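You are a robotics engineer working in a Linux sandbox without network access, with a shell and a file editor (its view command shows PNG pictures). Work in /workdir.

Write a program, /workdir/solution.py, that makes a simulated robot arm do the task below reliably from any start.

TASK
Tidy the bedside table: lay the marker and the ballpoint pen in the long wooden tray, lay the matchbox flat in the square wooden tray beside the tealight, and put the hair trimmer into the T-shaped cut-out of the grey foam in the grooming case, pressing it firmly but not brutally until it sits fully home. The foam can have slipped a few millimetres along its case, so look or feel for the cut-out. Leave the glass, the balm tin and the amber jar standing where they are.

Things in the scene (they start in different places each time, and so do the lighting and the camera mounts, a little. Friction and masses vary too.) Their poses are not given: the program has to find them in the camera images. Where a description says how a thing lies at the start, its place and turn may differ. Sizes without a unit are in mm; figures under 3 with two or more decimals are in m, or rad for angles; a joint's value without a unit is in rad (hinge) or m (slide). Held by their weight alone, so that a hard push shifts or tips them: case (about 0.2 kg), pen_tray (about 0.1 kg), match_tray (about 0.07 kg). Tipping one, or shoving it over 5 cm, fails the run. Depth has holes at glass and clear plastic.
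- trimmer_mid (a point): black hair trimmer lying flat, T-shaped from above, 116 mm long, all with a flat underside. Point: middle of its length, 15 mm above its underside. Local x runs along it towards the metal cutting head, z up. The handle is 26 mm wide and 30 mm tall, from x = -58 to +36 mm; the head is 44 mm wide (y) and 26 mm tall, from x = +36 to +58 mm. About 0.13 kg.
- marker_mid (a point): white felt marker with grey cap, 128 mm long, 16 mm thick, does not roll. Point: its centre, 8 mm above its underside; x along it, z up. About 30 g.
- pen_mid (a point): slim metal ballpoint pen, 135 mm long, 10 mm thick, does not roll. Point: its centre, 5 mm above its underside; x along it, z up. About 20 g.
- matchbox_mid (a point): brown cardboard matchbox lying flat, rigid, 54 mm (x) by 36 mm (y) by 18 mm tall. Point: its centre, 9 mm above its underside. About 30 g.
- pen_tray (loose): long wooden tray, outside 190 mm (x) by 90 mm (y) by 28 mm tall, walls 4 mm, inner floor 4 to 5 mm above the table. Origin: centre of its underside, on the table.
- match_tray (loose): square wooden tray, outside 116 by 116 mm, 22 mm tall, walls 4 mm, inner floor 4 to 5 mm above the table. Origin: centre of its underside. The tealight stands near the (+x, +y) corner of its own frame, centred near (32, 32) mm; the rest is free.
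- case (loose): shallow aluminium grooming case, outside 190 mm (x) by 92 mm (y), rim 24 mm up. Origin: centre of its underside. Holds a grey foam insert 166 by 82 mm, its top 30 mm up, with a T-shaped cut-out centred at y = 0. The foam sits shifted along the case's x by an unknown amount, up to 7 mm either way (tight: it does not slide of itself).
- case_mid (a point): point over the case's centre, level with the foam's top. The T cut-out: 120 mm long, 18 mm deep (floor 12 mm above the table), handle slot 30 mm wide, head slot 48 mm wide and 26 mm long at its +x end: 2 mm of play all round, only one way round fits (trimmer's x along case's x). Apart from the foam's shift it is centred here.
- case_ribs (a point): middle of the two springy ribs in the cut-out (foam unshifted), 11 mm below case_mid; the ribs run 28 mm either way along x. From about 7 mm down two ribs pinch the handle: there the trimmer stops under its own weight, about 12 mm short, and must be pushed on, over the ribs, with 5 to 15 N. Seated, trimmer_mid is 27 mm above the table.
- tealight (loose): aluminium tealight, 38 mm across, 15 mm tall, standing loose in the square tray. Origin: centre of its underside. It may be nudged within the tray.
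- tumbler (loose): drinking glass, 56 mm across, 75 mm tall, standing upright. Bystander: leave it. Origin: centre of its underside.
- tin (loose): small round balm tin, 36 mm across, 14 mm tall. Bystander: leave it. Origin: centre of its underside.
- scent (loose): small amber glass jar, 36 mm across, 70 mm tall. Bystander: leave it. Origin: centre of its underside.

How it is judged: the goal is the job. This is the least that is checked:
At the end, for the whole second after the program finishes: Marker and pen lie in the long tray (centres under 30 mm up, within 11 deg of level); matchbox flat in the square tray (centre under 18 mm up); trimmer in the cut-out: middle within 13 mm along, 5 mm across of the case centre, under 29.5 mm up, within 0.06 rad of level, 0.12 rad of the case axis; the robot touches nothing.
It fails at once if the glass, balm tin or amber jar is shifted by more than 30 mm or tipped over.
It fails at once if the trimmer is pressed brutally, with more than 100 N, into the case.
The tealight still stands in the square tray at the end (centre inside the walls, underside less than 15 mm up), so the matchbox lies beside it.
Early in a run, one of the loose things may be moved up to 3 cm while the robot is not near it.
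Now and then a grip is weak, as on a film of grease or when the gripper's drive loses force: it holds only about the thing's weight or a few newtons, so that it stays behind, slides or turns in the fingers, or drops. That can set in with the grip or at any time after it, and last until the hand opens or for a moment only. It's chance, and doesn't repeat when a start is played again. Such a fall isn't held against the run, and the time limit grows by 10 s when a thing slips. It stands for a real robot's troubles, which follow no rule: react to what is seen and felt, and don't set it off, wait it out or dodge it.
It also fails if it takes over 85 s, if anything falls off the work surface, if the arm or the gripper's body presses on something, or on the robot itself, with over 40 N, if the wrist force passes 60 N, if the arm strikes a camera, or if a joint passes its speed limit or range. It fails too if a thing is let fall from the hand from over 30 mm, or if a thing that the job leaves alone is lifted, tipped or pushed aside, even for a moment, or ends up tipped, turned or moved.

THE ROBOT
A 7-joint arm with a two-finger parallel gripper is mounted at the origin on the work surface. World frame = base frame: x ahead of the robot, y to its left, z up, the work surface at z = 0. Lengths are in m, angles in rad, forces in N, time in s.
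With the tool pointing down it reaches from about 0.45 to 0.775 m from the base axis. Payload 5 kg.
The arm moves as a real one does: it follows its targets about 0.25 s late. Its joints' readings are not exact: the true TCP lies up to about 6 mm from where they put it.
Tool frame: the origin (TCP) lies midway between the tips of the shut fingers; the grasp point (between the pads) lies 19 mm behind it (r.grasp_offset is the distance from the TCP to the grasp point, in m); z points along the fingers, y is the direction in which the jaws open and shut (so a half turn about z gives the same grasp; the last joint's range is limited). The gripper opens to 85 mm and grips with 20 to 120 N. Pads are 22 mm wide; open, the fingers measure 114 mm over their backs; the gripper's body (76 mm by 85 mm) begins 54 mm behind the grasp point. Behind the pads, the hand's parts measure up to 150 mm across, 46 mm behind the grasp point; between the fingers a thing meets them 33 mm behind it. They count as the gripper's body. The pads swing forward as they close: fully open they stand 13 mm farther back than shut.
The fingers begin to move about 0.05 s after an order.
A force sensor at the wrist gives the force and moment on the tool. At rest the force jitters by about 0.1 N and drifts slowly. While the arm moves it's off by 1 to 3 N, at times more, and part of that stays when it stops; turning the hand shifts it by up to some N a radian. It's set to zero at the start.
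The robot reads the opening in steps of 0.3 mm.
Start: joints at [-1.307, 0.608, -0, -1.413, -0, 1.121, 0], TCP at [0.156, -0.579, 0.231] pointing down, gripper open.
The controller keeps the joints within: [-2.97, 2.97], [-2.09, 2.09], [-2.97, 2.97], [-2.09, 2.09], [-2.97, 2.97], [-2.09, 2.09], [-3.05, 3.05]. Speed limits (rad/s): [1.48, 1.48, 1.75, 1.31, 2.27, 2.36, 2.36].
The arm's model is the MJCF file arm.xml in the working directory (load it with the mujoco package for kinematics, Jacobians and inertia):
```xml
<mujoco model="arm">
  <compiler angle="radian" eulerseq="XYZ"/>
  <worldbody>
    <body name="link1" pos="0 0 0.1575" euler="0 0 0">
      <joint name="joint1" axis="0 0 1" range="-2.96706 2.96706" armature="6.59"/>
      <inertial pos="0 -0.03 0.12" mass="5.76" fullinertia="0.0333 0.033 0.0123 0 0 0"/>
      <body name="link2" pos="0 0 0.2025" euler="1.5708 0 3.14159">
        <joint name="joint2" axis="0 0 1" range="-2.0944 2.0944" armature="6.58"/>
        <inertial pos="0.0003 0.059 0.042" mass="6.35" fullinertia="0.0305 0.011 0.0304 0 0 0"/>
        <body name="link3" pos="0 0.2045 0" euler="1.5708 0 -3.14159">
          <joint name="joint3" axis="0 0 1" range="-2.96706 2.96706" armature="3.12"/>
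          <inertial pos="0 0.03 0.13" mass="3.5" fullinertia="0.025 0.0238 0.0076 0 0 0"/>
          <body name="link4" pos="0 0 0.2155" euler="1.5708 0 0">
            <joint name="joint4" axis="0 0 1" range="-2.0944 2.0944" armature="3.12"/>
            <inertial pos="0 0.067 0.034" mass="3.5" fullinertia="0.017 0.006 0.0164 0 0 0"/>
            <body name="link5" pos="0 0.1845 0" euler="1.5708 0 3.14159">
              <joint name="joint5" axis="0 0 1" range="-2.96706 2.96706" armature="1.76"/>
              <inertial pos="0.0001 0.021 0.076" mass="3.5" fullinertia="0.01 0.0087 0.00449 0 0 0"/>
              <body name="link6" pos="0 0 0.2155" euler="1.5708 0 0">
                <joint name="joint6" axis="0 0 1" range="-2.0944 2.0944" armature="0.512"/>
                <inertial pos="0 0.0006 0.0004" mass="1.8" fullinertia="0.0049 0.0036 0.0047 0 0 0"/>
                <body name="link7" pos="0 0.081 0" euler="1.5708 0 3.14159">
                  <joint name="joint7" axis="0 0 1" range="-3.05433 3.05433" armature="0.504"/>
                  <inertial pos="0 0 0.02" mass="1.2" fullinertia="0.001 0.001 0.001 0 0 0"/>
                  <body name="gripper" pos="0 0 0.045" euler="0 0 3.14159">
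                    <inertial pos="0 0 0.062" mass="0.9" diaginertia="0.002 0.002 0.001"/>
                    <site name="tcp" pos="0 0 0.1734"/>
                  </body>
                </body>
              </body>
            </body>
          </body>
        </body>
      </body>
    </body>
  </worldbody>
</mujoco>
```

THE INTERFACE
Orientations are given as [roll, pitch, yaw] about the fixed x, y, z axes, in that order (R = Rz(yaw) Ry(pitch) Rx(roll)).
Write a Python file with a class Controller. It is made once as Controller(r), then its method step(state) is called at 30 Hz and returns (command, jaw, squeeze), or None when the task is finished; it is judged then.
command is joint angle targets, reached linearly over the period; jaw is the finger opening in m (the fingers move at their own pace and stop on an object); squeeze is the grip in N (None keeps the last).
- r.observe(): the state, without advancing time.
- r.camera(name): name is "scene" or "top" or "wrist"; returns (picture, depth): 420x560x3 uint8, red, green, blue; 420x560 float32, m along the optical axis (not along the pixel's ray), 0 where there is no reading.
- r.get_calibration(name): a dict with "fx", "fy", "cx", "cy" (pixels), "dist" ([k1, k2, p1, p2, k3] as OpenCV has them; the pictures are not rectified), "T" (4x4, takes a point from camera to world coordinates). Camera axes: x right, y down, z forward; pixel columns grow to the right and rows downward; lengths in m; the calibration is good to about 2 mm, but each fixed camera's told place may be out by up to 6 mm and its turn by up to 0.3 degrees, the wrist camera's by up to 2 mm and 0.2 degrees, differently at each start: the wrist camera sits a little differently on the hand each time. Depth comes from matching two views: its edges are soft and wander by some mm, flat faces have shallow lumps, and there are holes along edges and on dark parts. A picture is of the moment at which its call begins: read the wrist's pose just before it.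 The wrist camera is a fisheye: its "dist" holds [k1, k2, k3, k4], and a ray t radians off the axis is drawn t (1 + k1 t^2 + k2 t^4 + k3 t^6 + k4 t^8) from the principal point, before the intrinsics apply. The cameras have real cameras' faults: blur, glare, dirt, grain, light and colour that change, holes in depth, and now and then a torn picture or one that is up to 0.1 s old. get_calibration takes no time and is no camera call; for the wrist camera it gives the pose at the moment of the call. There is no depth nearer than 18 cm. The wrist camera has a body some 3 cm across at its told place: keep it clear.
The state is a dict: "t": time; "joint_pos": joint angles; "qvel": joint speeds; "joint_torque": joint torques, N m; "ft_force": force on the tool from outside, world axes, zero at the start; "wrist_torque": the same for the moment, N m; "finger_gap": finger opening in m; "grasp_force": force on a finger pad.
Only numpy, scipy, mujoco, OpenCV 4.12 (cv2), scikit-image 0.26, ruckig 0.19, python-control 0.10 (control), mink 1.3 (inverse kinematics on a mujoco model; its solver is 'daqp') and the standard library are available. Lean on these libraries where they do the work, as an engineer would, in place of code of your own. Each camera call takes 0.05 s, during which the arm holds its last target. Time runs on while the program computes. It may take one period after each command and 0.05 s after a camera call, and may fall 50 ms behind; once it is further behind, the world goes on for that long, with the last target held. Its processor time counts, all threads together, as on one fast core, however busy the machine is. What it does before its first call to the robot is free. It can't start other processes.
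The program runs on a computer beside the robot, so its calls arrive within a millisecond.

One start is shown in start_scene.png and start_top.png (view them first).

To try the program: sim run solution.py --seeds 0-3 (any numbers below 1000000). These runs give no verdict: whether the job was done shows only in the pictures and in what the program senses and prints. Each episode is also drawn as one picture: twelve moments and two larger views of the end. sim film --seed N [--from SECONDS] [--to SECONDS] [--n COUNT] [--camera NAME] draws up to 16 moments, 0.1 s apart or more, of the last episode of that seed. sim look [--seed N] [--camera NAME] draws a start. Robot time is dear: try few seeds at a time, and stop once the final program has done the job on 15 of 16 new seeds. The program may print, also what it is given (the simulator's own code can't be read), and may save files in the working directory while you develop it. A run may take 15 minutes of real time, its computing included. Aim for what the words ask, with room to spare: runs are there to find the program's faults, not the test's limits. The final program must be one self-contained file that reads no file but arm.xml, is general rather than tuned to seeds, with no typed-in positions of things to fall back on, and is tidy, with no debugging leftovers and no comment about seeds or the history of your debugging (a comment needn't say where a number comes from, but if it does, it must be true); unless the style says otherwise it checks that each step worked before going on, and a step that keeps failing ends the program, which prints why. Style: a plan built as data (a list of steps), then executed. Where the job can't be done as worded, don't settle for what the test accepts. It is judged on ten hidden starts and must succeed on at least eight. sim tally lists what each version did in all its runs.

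```bash
cd /workdir; ls -la; sim --help; cat arm.xml | head -5; nproc; python -V
```

View /workdir/start_scene.png

View /workdir/start_top.png

```text
total 756
drwxr-xr-x  3 agent agent   4096 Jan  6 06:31 .
drwxr-xr-x 23 root  root    4096 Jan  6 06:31 ..
-rw-r--r--  1 agent agent   2247 Jan  1  1970 arm.xml
drwxr-xr-x  2 agent agent   4096 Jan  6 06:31 pics
-rw-r--r--  1 agent agent 470841 Jan  1  1970 start_scene.png
-rw-r--r--  1 agent agent 286014 Jan  1  1970 start_top.png
usage: sim [-h] {run,look,film,tally} ...

positional arguments:
  {run,look,film,tally}

options:
  -h, --help            show this help message and exit
<mujoco model="arm">
  <compiler angle="radian" eulerseq="XYZ"/>
  <worldbody>
    <body name="link1" pos="0 0 0.1575" euler="0 0 0">
      <joint name="joint1" axis="0 0 1" range="-2.96706 2.96706" armature="6.59"/>
4
Python 3.13.15
```

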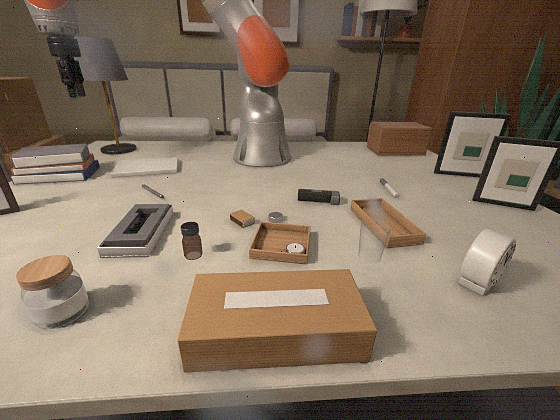

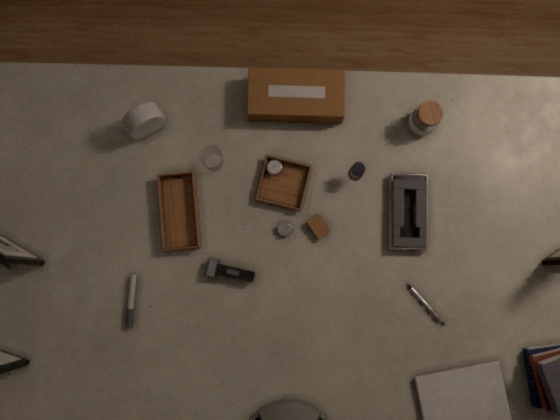

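```bash
cd /workdir; for c in run look film tally; do sim $c --help; done; ls pics; sim tally
```

```text
usage: sim run [-h] [--seeds SEEDS] [--film] program

positional arguments:
  program

options:
  -h, --help     show this help message and exit
  --seeds SEEDS
  --film
usage: sim look [-h] [--seed SEED] [--camera CAMERA]

options:
  -h, --help       show this help message and exit
  --seed SEED
  --camera CAMERA
usage: sim film [-h] [--seed SEED] [--from START] [--to STOP] [--n N]
                [--camera CAMERA]

options:
  -h, --help       show this help message and exit
  --seed SEED
  --from START
  --to STOP
  --n N
  --camera CAMERA
usage: sim tally [-h] [program]

positional arguments:
  program

options:
  -h, --help  show this help message and exit
no runs yet
```

```bash
cd /workdir; for s in 1 2 3 4 5 6 7 8 9; do sim look --seed $s --camera top; done; ls pics
```

```text
picture: /workdir/pics/look_1.png
picture: /workdir/pics/look_2.png
picture: /workdir/pics/look_3.png
picture: /workdir/pics/look_4.png
picture: /workdir/pics/look_5.png
picture: /workdir/pics/look_6.png
picture: /workdir/pics/look_7.png
picture: /workdir/pics/look_8.png
picture: /workdir/pics/look_9.png
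look_1.png
look_2.png
look_3.png
look_4.png
look_5.png
look_6.png
look_7.png
look_8.png
look_9.png
```

```bash
cd /workdir; python -c "
import cv2,numpy as np
im=[cv2.imread(f'pics/look_{i}.png') for i in range(1,10)]
print(im[0].shape)
cv2.imwrite('m.png',np.vstack([np.hstack(im[i*3:i*3+3]) for i in range(3)]))"
```

View /workdir/m.png

```text
(420, 560, 3)
```

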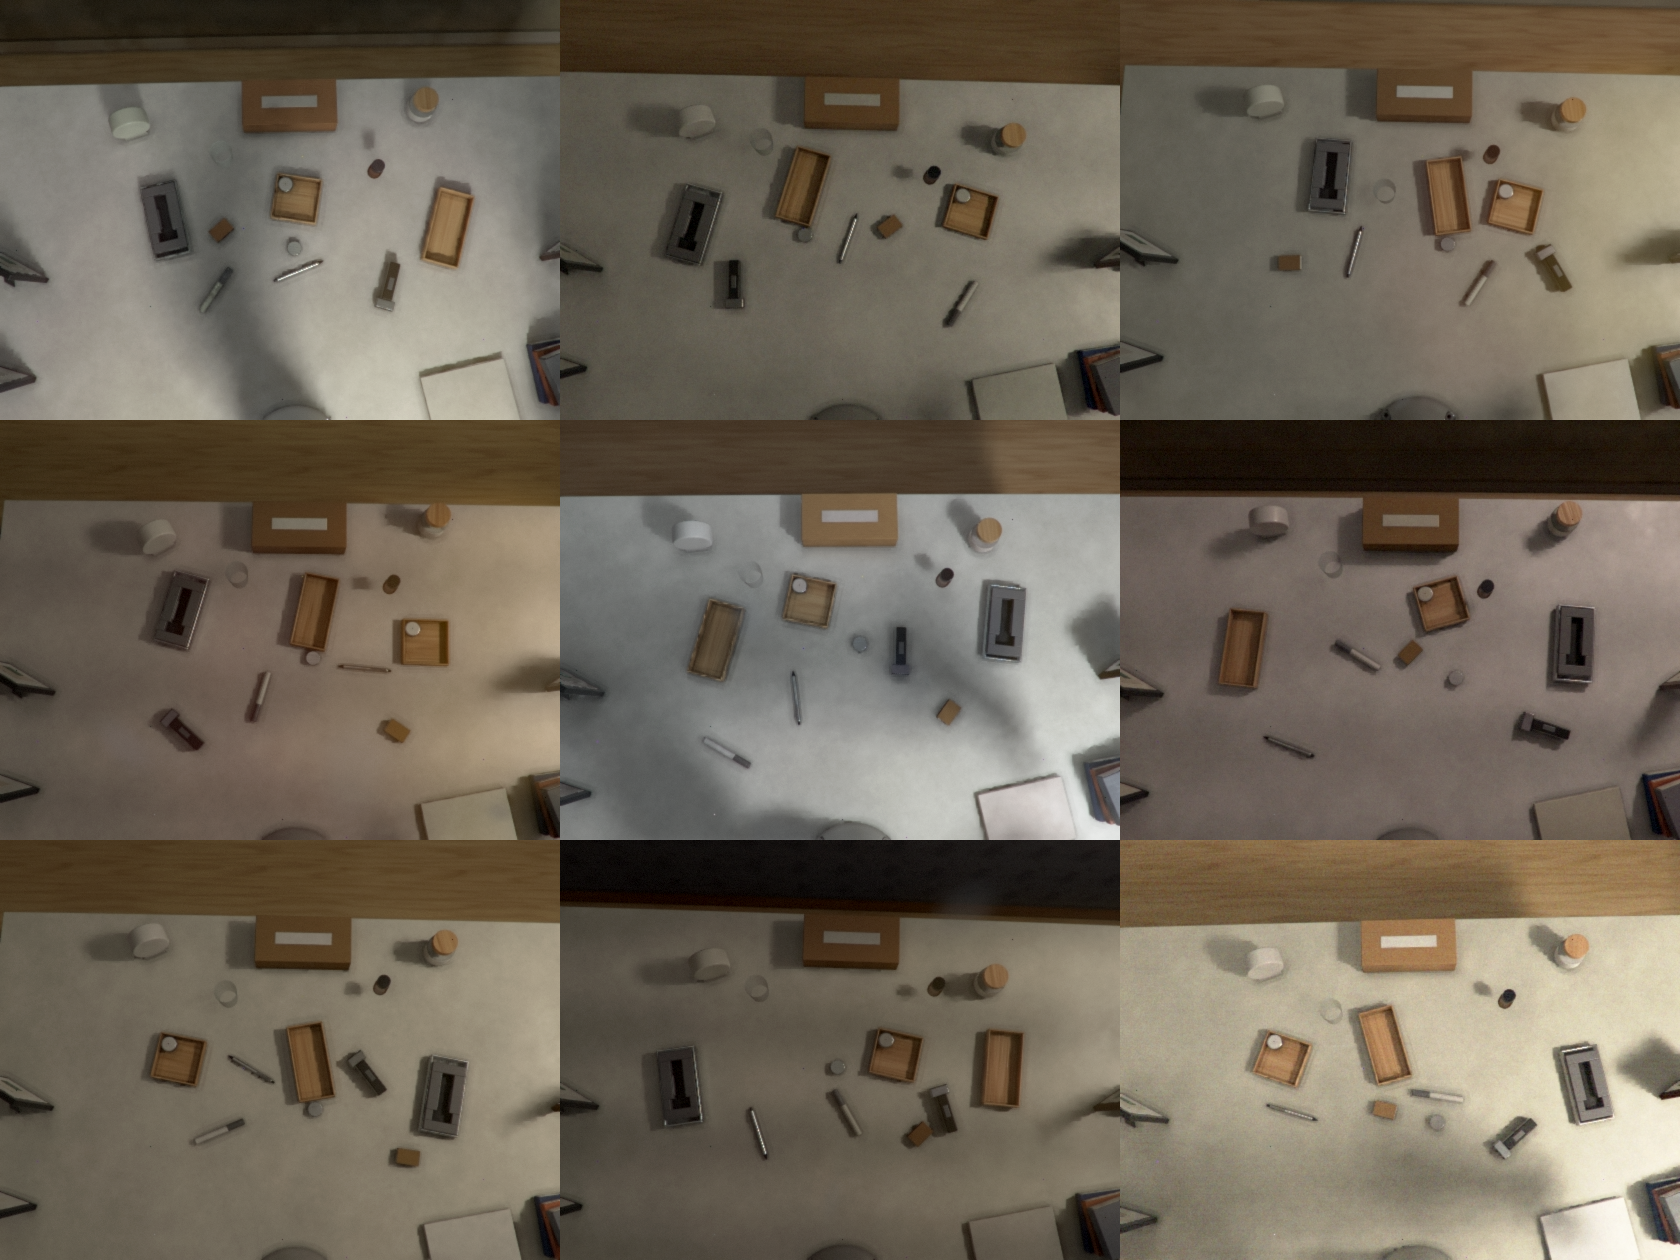

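```bash
cd /workdir; mkdir -p data; cat > probe0.py <<'E'
import numpy as np, pickle, time, os
class Controller:
    def __init__(s,r):
        s.r=r
        print([a for a in dir(r) if not a.startswith('_')], r.grasp_offset)
        st=r.observe(); print(st)
        d={}
        for c in ['top','scene','wrist']:
            k=r.get_calibration(c); print(c,k)
            d[c]=(k,[r.camera(c) for i in range(4)])
        d['st']=st
        pickle.dump(d,open('data/p0.pkl','wb'))
    def step(s,st): return None
E
sim run probe0.py --seeds 0
```

```text
seed 0: ran (1.9 s)
  peaks (forces smoothed over 0.04 s; joint_speed as a share of its limit): {'wrist_N': 0.03, 'joint_speed': 0.0}
  printed:
    ['Unreachable', 'camera', 'get_calibration', 'grasp_offset', 'observe'] 0.0187
    {'t': 0.0, 'joint_pos': array([-1.30700603e+00,  6.07796863e-01,  1.16027237e-05, -1.41319742e+00,
            4.28005148e-08,  1.12058592e+00,  1.13050985e-05]), 'qvel': array([-0.00199123, -0.00073459, -0.00196966,  0.00036072,  0.0008751 ,
            0.00391666,  0.00017921]), 'joint_torque': array([-4.54347822e-03, -5.84439363e+01, -5.43215714e-01,  2.38059264e+01,
           -6.42650423e-01,  2.38411091e-02,  4.45382536e-03]), 'ft_force': array([0., 0., 0.]), 'wrist_torque': array([-0.00417011, -0.00269738, -0.0062725 ]), 'grasp_force': 0.0, 'finger_gap': 0.085386}
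    top {'fx': 532.7, 'fy': 532.7, 'cx': 286.03333333333336, 'cy': 223.96666666666667, 'dist': array([-0.0193,  0.    ,  0.    ,  0.    ,  0.    ]), 'T': array([[-0.00732394, -0.990029  ,  0.14067317,  0.37811362],
           [-0.99997212,  0.00704619, -0.00247243,  0.01114881],
           [ 0.00145656, -0.14068735, -0.990053  ,  1.31588136],
           [ 0.        ,  0.        ,  0.        ,  1.        ]])}
    scene {'fx': 288.3222222222222, 'fy': 288.3222222222222, 'cx': 279.5, 'cy': 209.5, 'dist': array([-0.0091,  0.0116,  0.    ,  0.    ,  0.    ]), 'T': array([[ 0.07575314,  0.48174715, -0.87302987,  1.16109668],
           [ 0.99710629, -0.03101002,  0.06940765, -0.02722072],
           [ 0.00636427, -0.87576142, -0.48270222,  0.38422413],
           [ 0.        ,  0.        ,  0.        ,  1.        ]])}
    wrist {'fx': 366.8875, 'fy': 366.625, 'cx': 279.5, 'cy': 209.5, 'dist': array([-0.012,  0.   ,  0.   ,  0.   ]), 'T': array([[-9.65518804e-01, -2.50981905e-01, -6.91485480e-02,
             1.61563851e-01],
           [-2.60332188e-01,  9.30048704e-01,  2.59300133e-01,
            -6.48855656e-01],
           [-7.68123842e-04,  2.68360747e-01, -9.63318182e-01,
             3.73572914e-01],
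           [ 0.00000000e+00,  0.00000000e+00,  0.00000000e+00,
             1.00000000e+00]])}
1 run
```

```bash
cd /workdir; cat > a.py <<'E'
import pickle,numpy as np,cv2,mujoco
np.set_printoptions(precision=4,suppress=True)
d=pickle.load(open('data/p0.pkl','rb'))
m=mujoco.MjModel.from_xml_path('arm.xml');D=mujoco.MjData(m);D.qpos[:]=d['st']['joint_pos'];mujoco.mj_kinematics(m,D)
T=np.eye(4);T[:3,:3]=D.site_xmat[0].reshape(3,3);T[:3,3]=D.site_xpos[0];print(T);print(np.linalg.inv(T)@d['wrist'][0]['T'])
rows=[]
for c in ['top','scene','wrist']:
    k,ims=d[c];rgb,dep=ims[0]
    u,v=np.meshgrid(np.arange(560),np.arange(420));p=np.stack([u,v],-1).reshape(-1,1,2).astype(float)
    K=np.array([[k['fx'],0,k['cx']],[0,k['fy'],k['cy']],[0,0,1]])
    n=(cv2.fisheye.undistortPoints if c=='wrist' else cv2.undistortPoints)(p,K,k['dist']).reshape(420,560,2)
    r=[rgb[...,::-1]]
    ds=np.array([i[1] for i in ims]);av=ds.sum(0)/np.maximum((ds>0).sum(0),1)
    for dd in (dep,av):
        P=np.dstack([n*dd[...,None],dd])@k['T'][:3,:3].T+k['T'][:3,3]
        h=cv2.applyColorMap(np.clip((P[...,2]+.01)/.05*255,0,255).astype(np.uint8),cv2.COLORMAP_TURBO);h[dd==0]=0
        r.append(h)
    rows.append(np.hstack(r))
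cv2.imwrite('m.png',np.vstack(rows))
E
python a.py
```

View /workdir/m.png

```text
[[ 0.2607 -0.9654  0.      0.1564]
 [-0.9654 -0.2607 -0.     -0.5792]
 [ 0.     -0.     -1.      0.2313]
 [ 0.      0.      0.      1.    ]]
[[-0.0004 -0.9633 -0.2684  0.0685]
 [ 1.     -0.0002 -0.0008  0.0132]
 [ 0.0008 -0.2684  0.9633 -0.1423]
 [ 0.      0.      0.      1.    ]]
```

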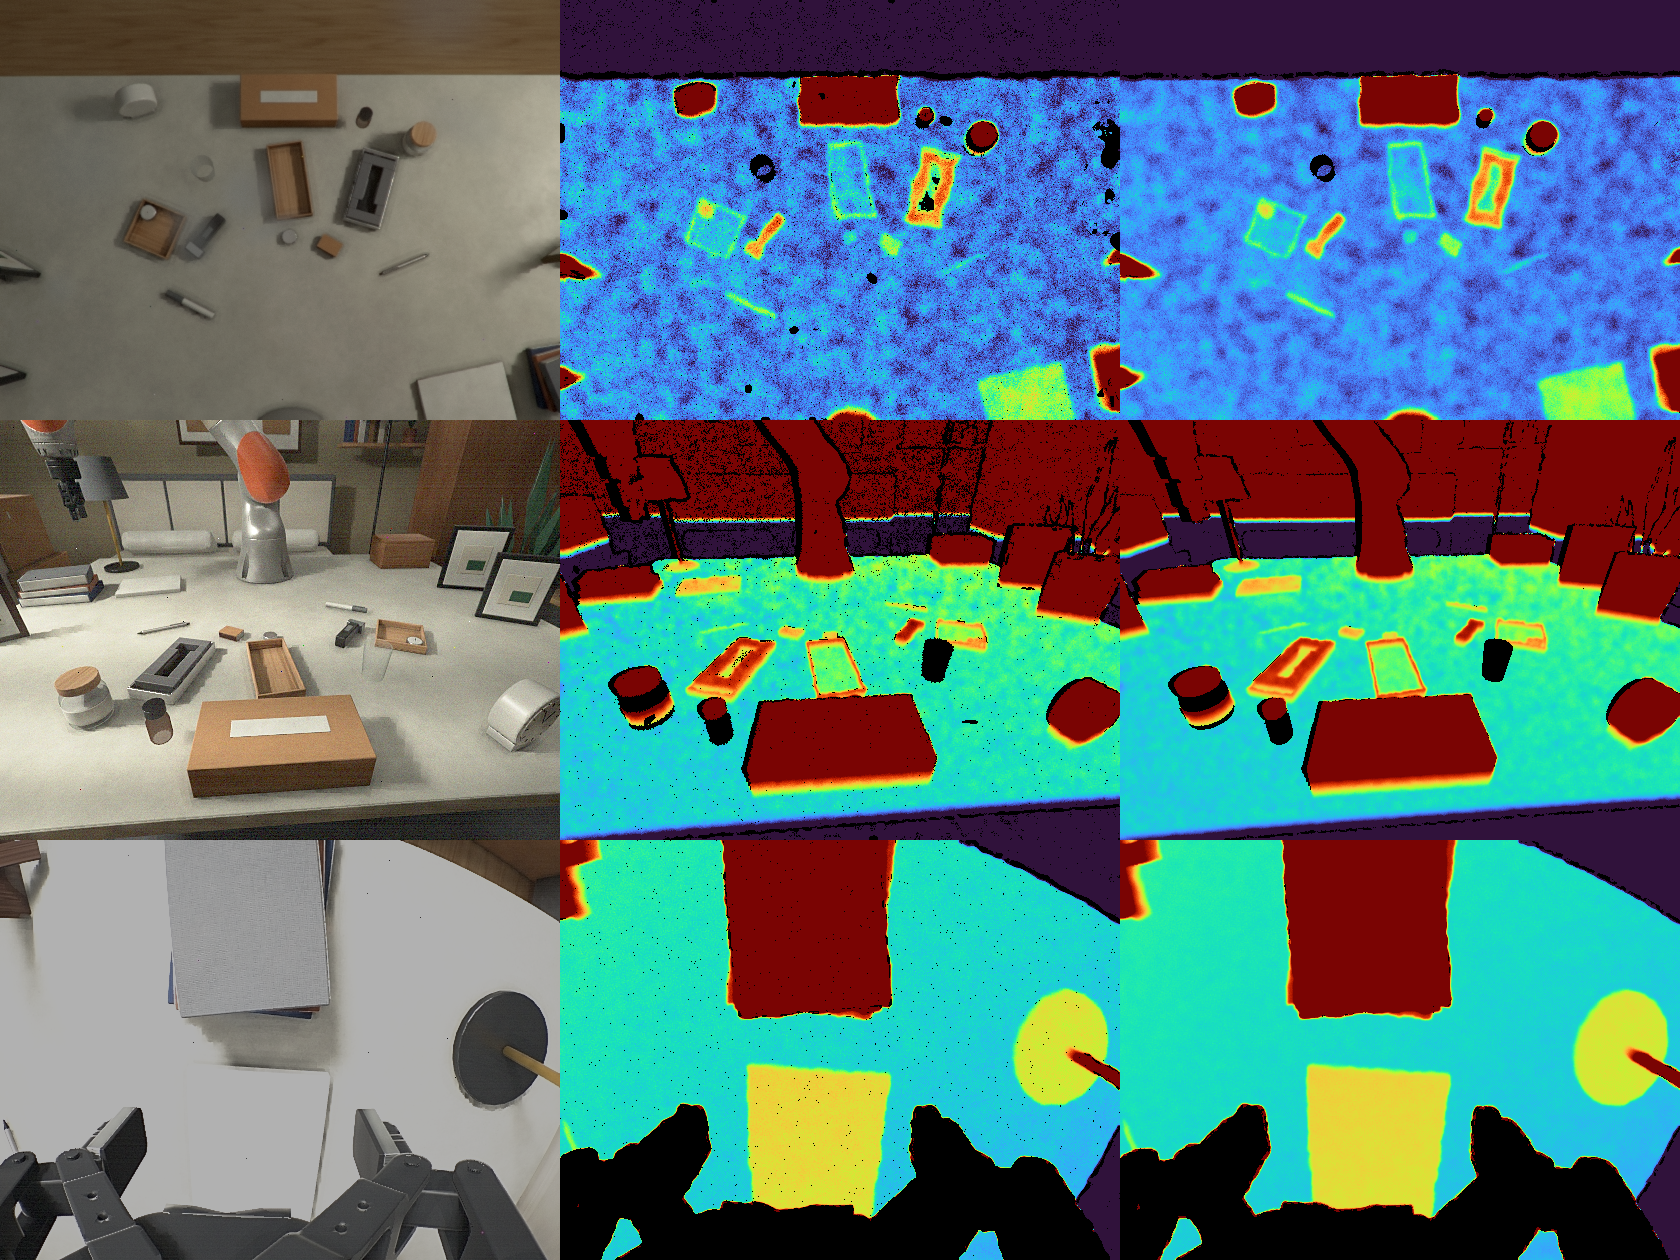

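```bash
cd /workdir; cat > probe1.py <<'E'
import numpy as np, pickle, time, os
from ruckig import Ruckig, InputParameter, Trajectory
def ik(az,r,z,q7):
    h=z+0.2994-0.36; d2=r*r+h*h
    e=np.arccos((d2-.42**2-.16)/(2*.42*.4))
    q2=np.arctan2(r,h)-np.arctan2(.4*np.sin(e),.42+.4*np.cos(e))
    return np.array([az,q2,0,-e,0,np.pi-q2-e,q7])
class Controller:
    def __init__(s,r):
        s.r=r; s.st=r.observe(); s.q=s.st['joint_pos'].copy(); s.log=[]; s.views=[]; s.jaw=.085; s.g=s.run()
    def move(s,q,v=.8):
        i=InputParameter(7); i.current_position=s.q; i.target_position=q
        i.max_velocity=v*np.array([1.48,1.48,1.75,1.31,2.27,2.36,2.36]); i.max_acceleration=[4]*4+[8]*3; i.max_jerk=[40]*7
        t=Trajectory(7); Ruckig(7).calculate(i,t)
        for k in range(int(t.duration*30)+1):
            s.q=np.array(t.at_time((k+1)/30)[0]); yield
    def wait(s,t):
        for i in range(int(t*30)): yield
    def snap(s,c,n):
        for i in range(n):
            st=s.r.observe(); k=s.r.get_calibration(c); s.views.append((c,st,k,*s.r.camera(c)))
    def run(s):
        s.snap('top',3); s.snap('scene',2)
        for az in (-.45,0,.45):
            yield from s.move(ik(az,.63,.38,0)); yield from s.wait(.5); s.snap('wrist',2)
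        if not os.path.exists('data/touched'):
            open('data/touched','w')
            # seed 0: look at the case and trimmer from close, two ways round, then touch the table
            for az,r,z,q7 in [(.36,.54,.12,0),(.36,.54,.12,2.2),(-.55,.5,.12,1),(-.3,.68,.12,0),(-.3,.68,.12,3.0),(-.3,.68,.2,3.0),(-.3,.68,.2,0),(0,.46,.12,0)]:
                yield from s.move(ik(az,r,z,q7)); yield from s.wait(.7); s.snap('wrist',2)
            s.jaw=0
            yield from s.move(ik(0,.46,.015,0)); yield from s.wait(.8); s.snap('wrist',1);s.snap('scene',1)
            z=.015; f0=s.st['ft_force'][2]
            while s.st['ft_force'][2]-f0<3 and z>-.015:
                z-=.008/30; s.q=ik(0,.46,z,0); yield
            yield from s.wait(.8)
            yield from s.move(ik(0,.46,.05,0)); yield from s.wait(.5)
        n=len([f for f in os.listdir('data') if f.startswith('s')])
        pickle.dump((s.views,s.log),open(f'data/s{n}.pkl','wb'))
    def step(s,st):
        s.st=st; s.log.append((st,s.q.copy()))
        try: next(s.g)
        except StopIteration: return None
        return s.q,s.jaw,40
E
sim run probe1.py --seeds 0; sim run probe1.py --seeds 3;sim run probe1.py --seeds 8; ls data
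```

```text
seed 0: stopped at 25.06 s: the force at the wrist passed 60 N (25.06 s)
  peaks (forces smoothed over 0.04 s; joint_speed as a share of its limit): {'wrist_N': 60.36, 'joint_speed': 0.8}
seed 0 drawn, picture: /workdir/pics/film_2_0.png
1 run
seed 3: ran (6.08 s)
  peaks (forces smoothed over 0.04 s; joint_speed as a share of its limit): {'wrist_N': 4.24, 'joint_speed': 0.78}
seed 3 drawn, picture: /workdir/pics/film_3_3.png
1 run
seed 8: ran (6.08 s)
  peaks (forces smoothed over 0.04 s; joint_speed as a share of its limit): {'wrist_N': 4.24, 'joint_speed': 0.78}
seed 8 drawn, picture: /workdir/pics/film_4_8.png
1 run
p0.pkl
s0.pkl
s1.pkl
touched
```

View /workdir/pics/film_2_0.png

```bash
cd /workdir; cat > a.py <<'E'
import pickle,numpy as np,cv2,mujoco
np.set_printoptions(precision=4,suppress=True,linewidth=150)
rows=[]
for f in ['s0','s1']:
  V,L=pickle.load(open(f'data/{f}.pkl','rb'))
  r1=[];r2=[]
  for c,st,k,rgb,dd in V[5::2]:
    u,v=np.meshgrid(np.arange(560),np.arange(420));p=np.stack([u,v],-1).reshape(-1,1,2).astype(float)
    K=np.array([[k['fx'],0,k['cx']],[0,k['fy'],k['cy']],[0,0,1]])
    n=(cv2.fisheye.undistortPoints if c=='wrist' else cv2.undistortPoints)(p,K,k['dist']).reshape(420,560,2)
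    P=np.dstack([n*dd[...,None],dd])@k['T'][:3,:3].T+k['T'][:3,3]
    h=cv2.applyColorMap(np.clip((P[...,2]+.01)/.05*255,0,255).astype(np.uint8),cv2.COLORMAP_TURBO);h[dd==0]=0
    r1.append(rgb[...,::-1]);r2.append(h)
  rows+=[np.hstack(r1),np.hstack(r2)]
cv2.imwrite('m.png',np.vstack(rows))
for st,q in L[:70:2]: print(round(st['t'],2),q[[0,1]],st['joint_pos'][[0,1]],st['ft_force'])
E
python a.py
```

View /workdir/m.png

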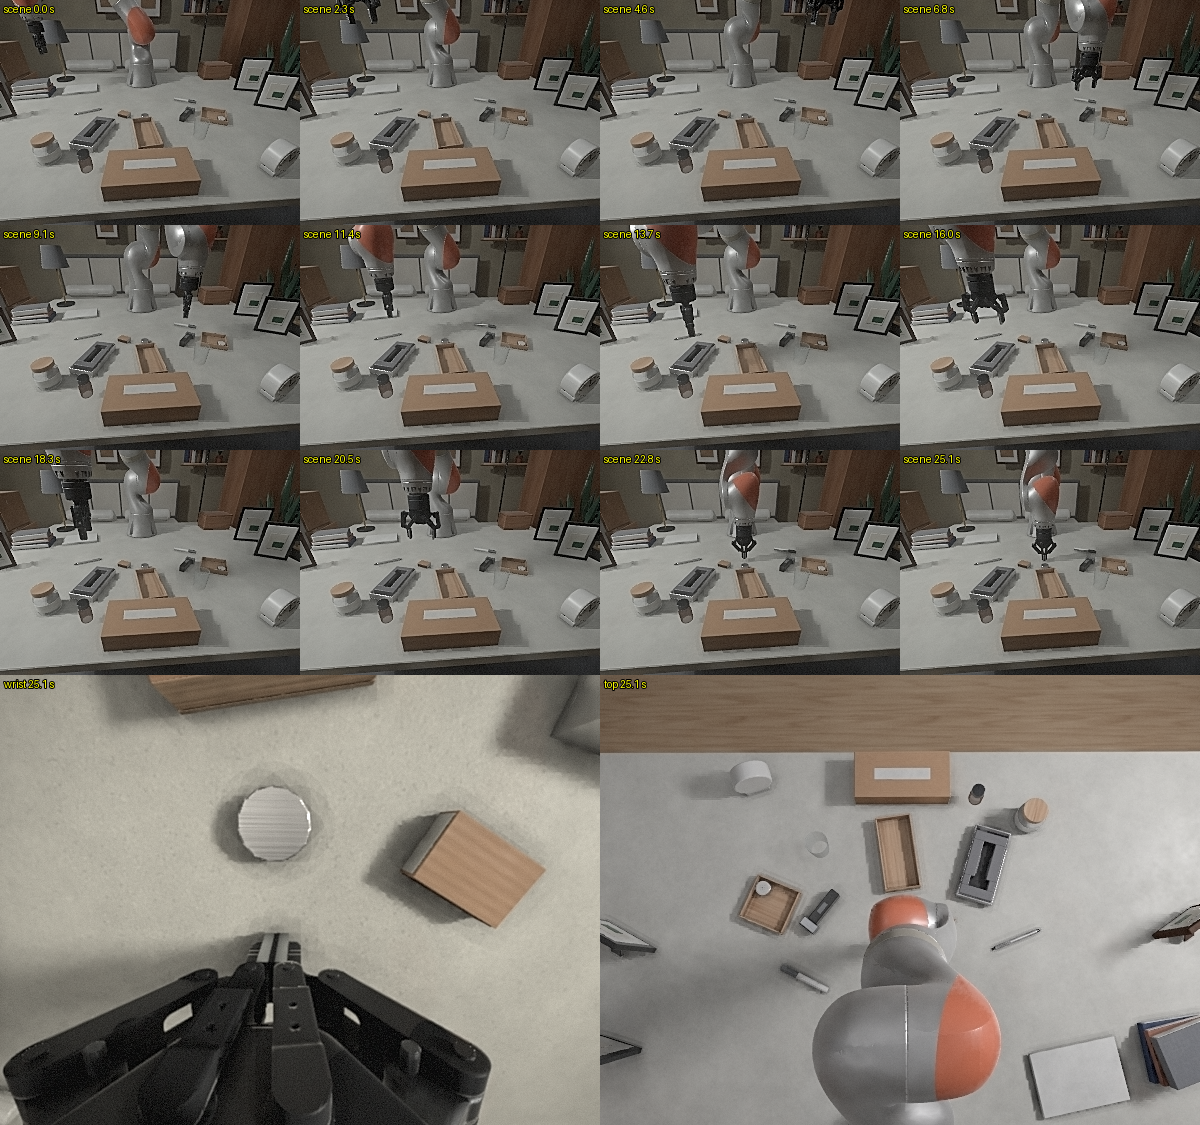

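```text
0.0 [-1.307   0.6078] [-1.307   0.6078] [0. 0. 0.]
0.32 [-1.305   0.6068] [-1.307   0.6078] [ 0.0149  0.0077 -0.0116]
0.38 [-1.2914  0.6053] [-1.3068  0.6077] [-0.2152  0.0301 -0.357 ]
0.45 [-1.2603  0.6037] [-1.3051  0.6074] [-2.0722  1.0224 -0.6407]
0.52 [-1.2114  0.6022] [-1.2983  0.6066] [-2.8607  0.1507 -0.8966]
0.58 [-1.1451  0.6006] [-1.282   0.6056] [-3.9655 -0.3659 -2.2505]
0.65 [-1.0678  0.5991] [-1.2534  0.6043] [-3.0372 -0.954   0.3004]
0.72 [-0.9889  0.5976] [-1.2109  0.6029] [-3.336  -1.8954 -1.717 ]
0.78 [-0.91   0.596] [-1.1559  0.6015] [-1.5812 -0.7767 -2.3452]
0.85 [-0.831   0.5945] [-1.0919  0.6   ] [ 1.4917 -0.9486 -2.456 ]
0.92 [-0.7521  0.5929] [-1.022   0.5985] [ 0.6405 -0.0519 -2.4954]
0.98 [-0.6732  0.5914] [-0.9484  0.597 ] [ 0.1269 -3.7956 -0.4086]
1.05 [-0.5972  0.5898] [-0.8726  0.5955] [ 4.7029 -1.591   1.5412]
1.12 [-0.5342  0.5883] [-0.7957  0.594 ] [0.0518 0.8784 2.2323]
1.18 [-0.4889  0.5868] [-0.72    0.5924] [ 5.9048  2.6046 -0.55  ]
1.25 [-0.4614  0.5852] [-0.6496  0.5909] [ 4.9626  4.4618 -3.368 ]
1.32 [-0.451   0.5837] [-0.5889  0.5893] [7.0246 1.8127 1.8932]
1.38 [-0.45   0.583] [-0.5407  0.5877] [5.195  1.2566 0.8375]
1.45 [-0.45   0.583] [-0.5063  0.5861] [1.9531 2.0556 2.2775]
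1.52 [-0.45   0.583] [-0.484   0.5849] [3.2451 1.2231 1.5077]
1.58 [-0.45   0.583] [-0.4701  0.5841] [2.2195 2.0054 0.1979]
1.65 [-0.45   0.583] [-0.4618  0.5837] [1.4747 0.1538 0.0232]
1.72 [-0.45   0.583] [-0.4568  0.5834] [ 1.5274  0.4591 -0.1716]
1.78 [-0.45   0.583] [-0.454   0.5832] [ 1.8373  0.3183 -0.0211]
1.85 [-0.45   0.583] [-0.4523  0.5831] [ 1.0341  0.1169 -0.1807]
2.02 [-0.4498  0.583 ] [-0.4506  0.583 ] [ 1.2318  0.0074 -0.3162]
2.08 [-0.4433  0.583 ] [-0.4503  0.583 ] [ 1.0957 -0.0452 -0.2576]
2.15 [-0.4211  0.583 ] [-0.4496  0.583 ] [ 1.124  -1.1207 -0.0883]
2.22 [-0.3811  0.583 ] [-0.4457  0.583 ] [ 0.639  -1.9018  0.4095]
2.28 [-0.3233  0.583 ] [-0.4346  0.583 ] [ 1.0731 -3.1202  0.2302]
2.35 [-0.2509  0.583 ] [-0.4125  0.583 ] [ 2.0868 -3.9242  0.5563]
2.42 [-0.1744  0.583 ] [-0.377  0.583] [ 2.2127 -4.0396 -1.3494]
2.48 [-0.1058  0.583 ] [-0.3283  0.583 ] [ 2.321  -4.7465 -0.1734]
2.55 [-0.0539  0.583 ] [-0.27    0.5831] [ 2.2217 -1.808  -1.1306]
2.62 [-0.0197  0.583 ] [-0.2085  0.5831] [ 3.0664  0.3205 -1.4924]
```

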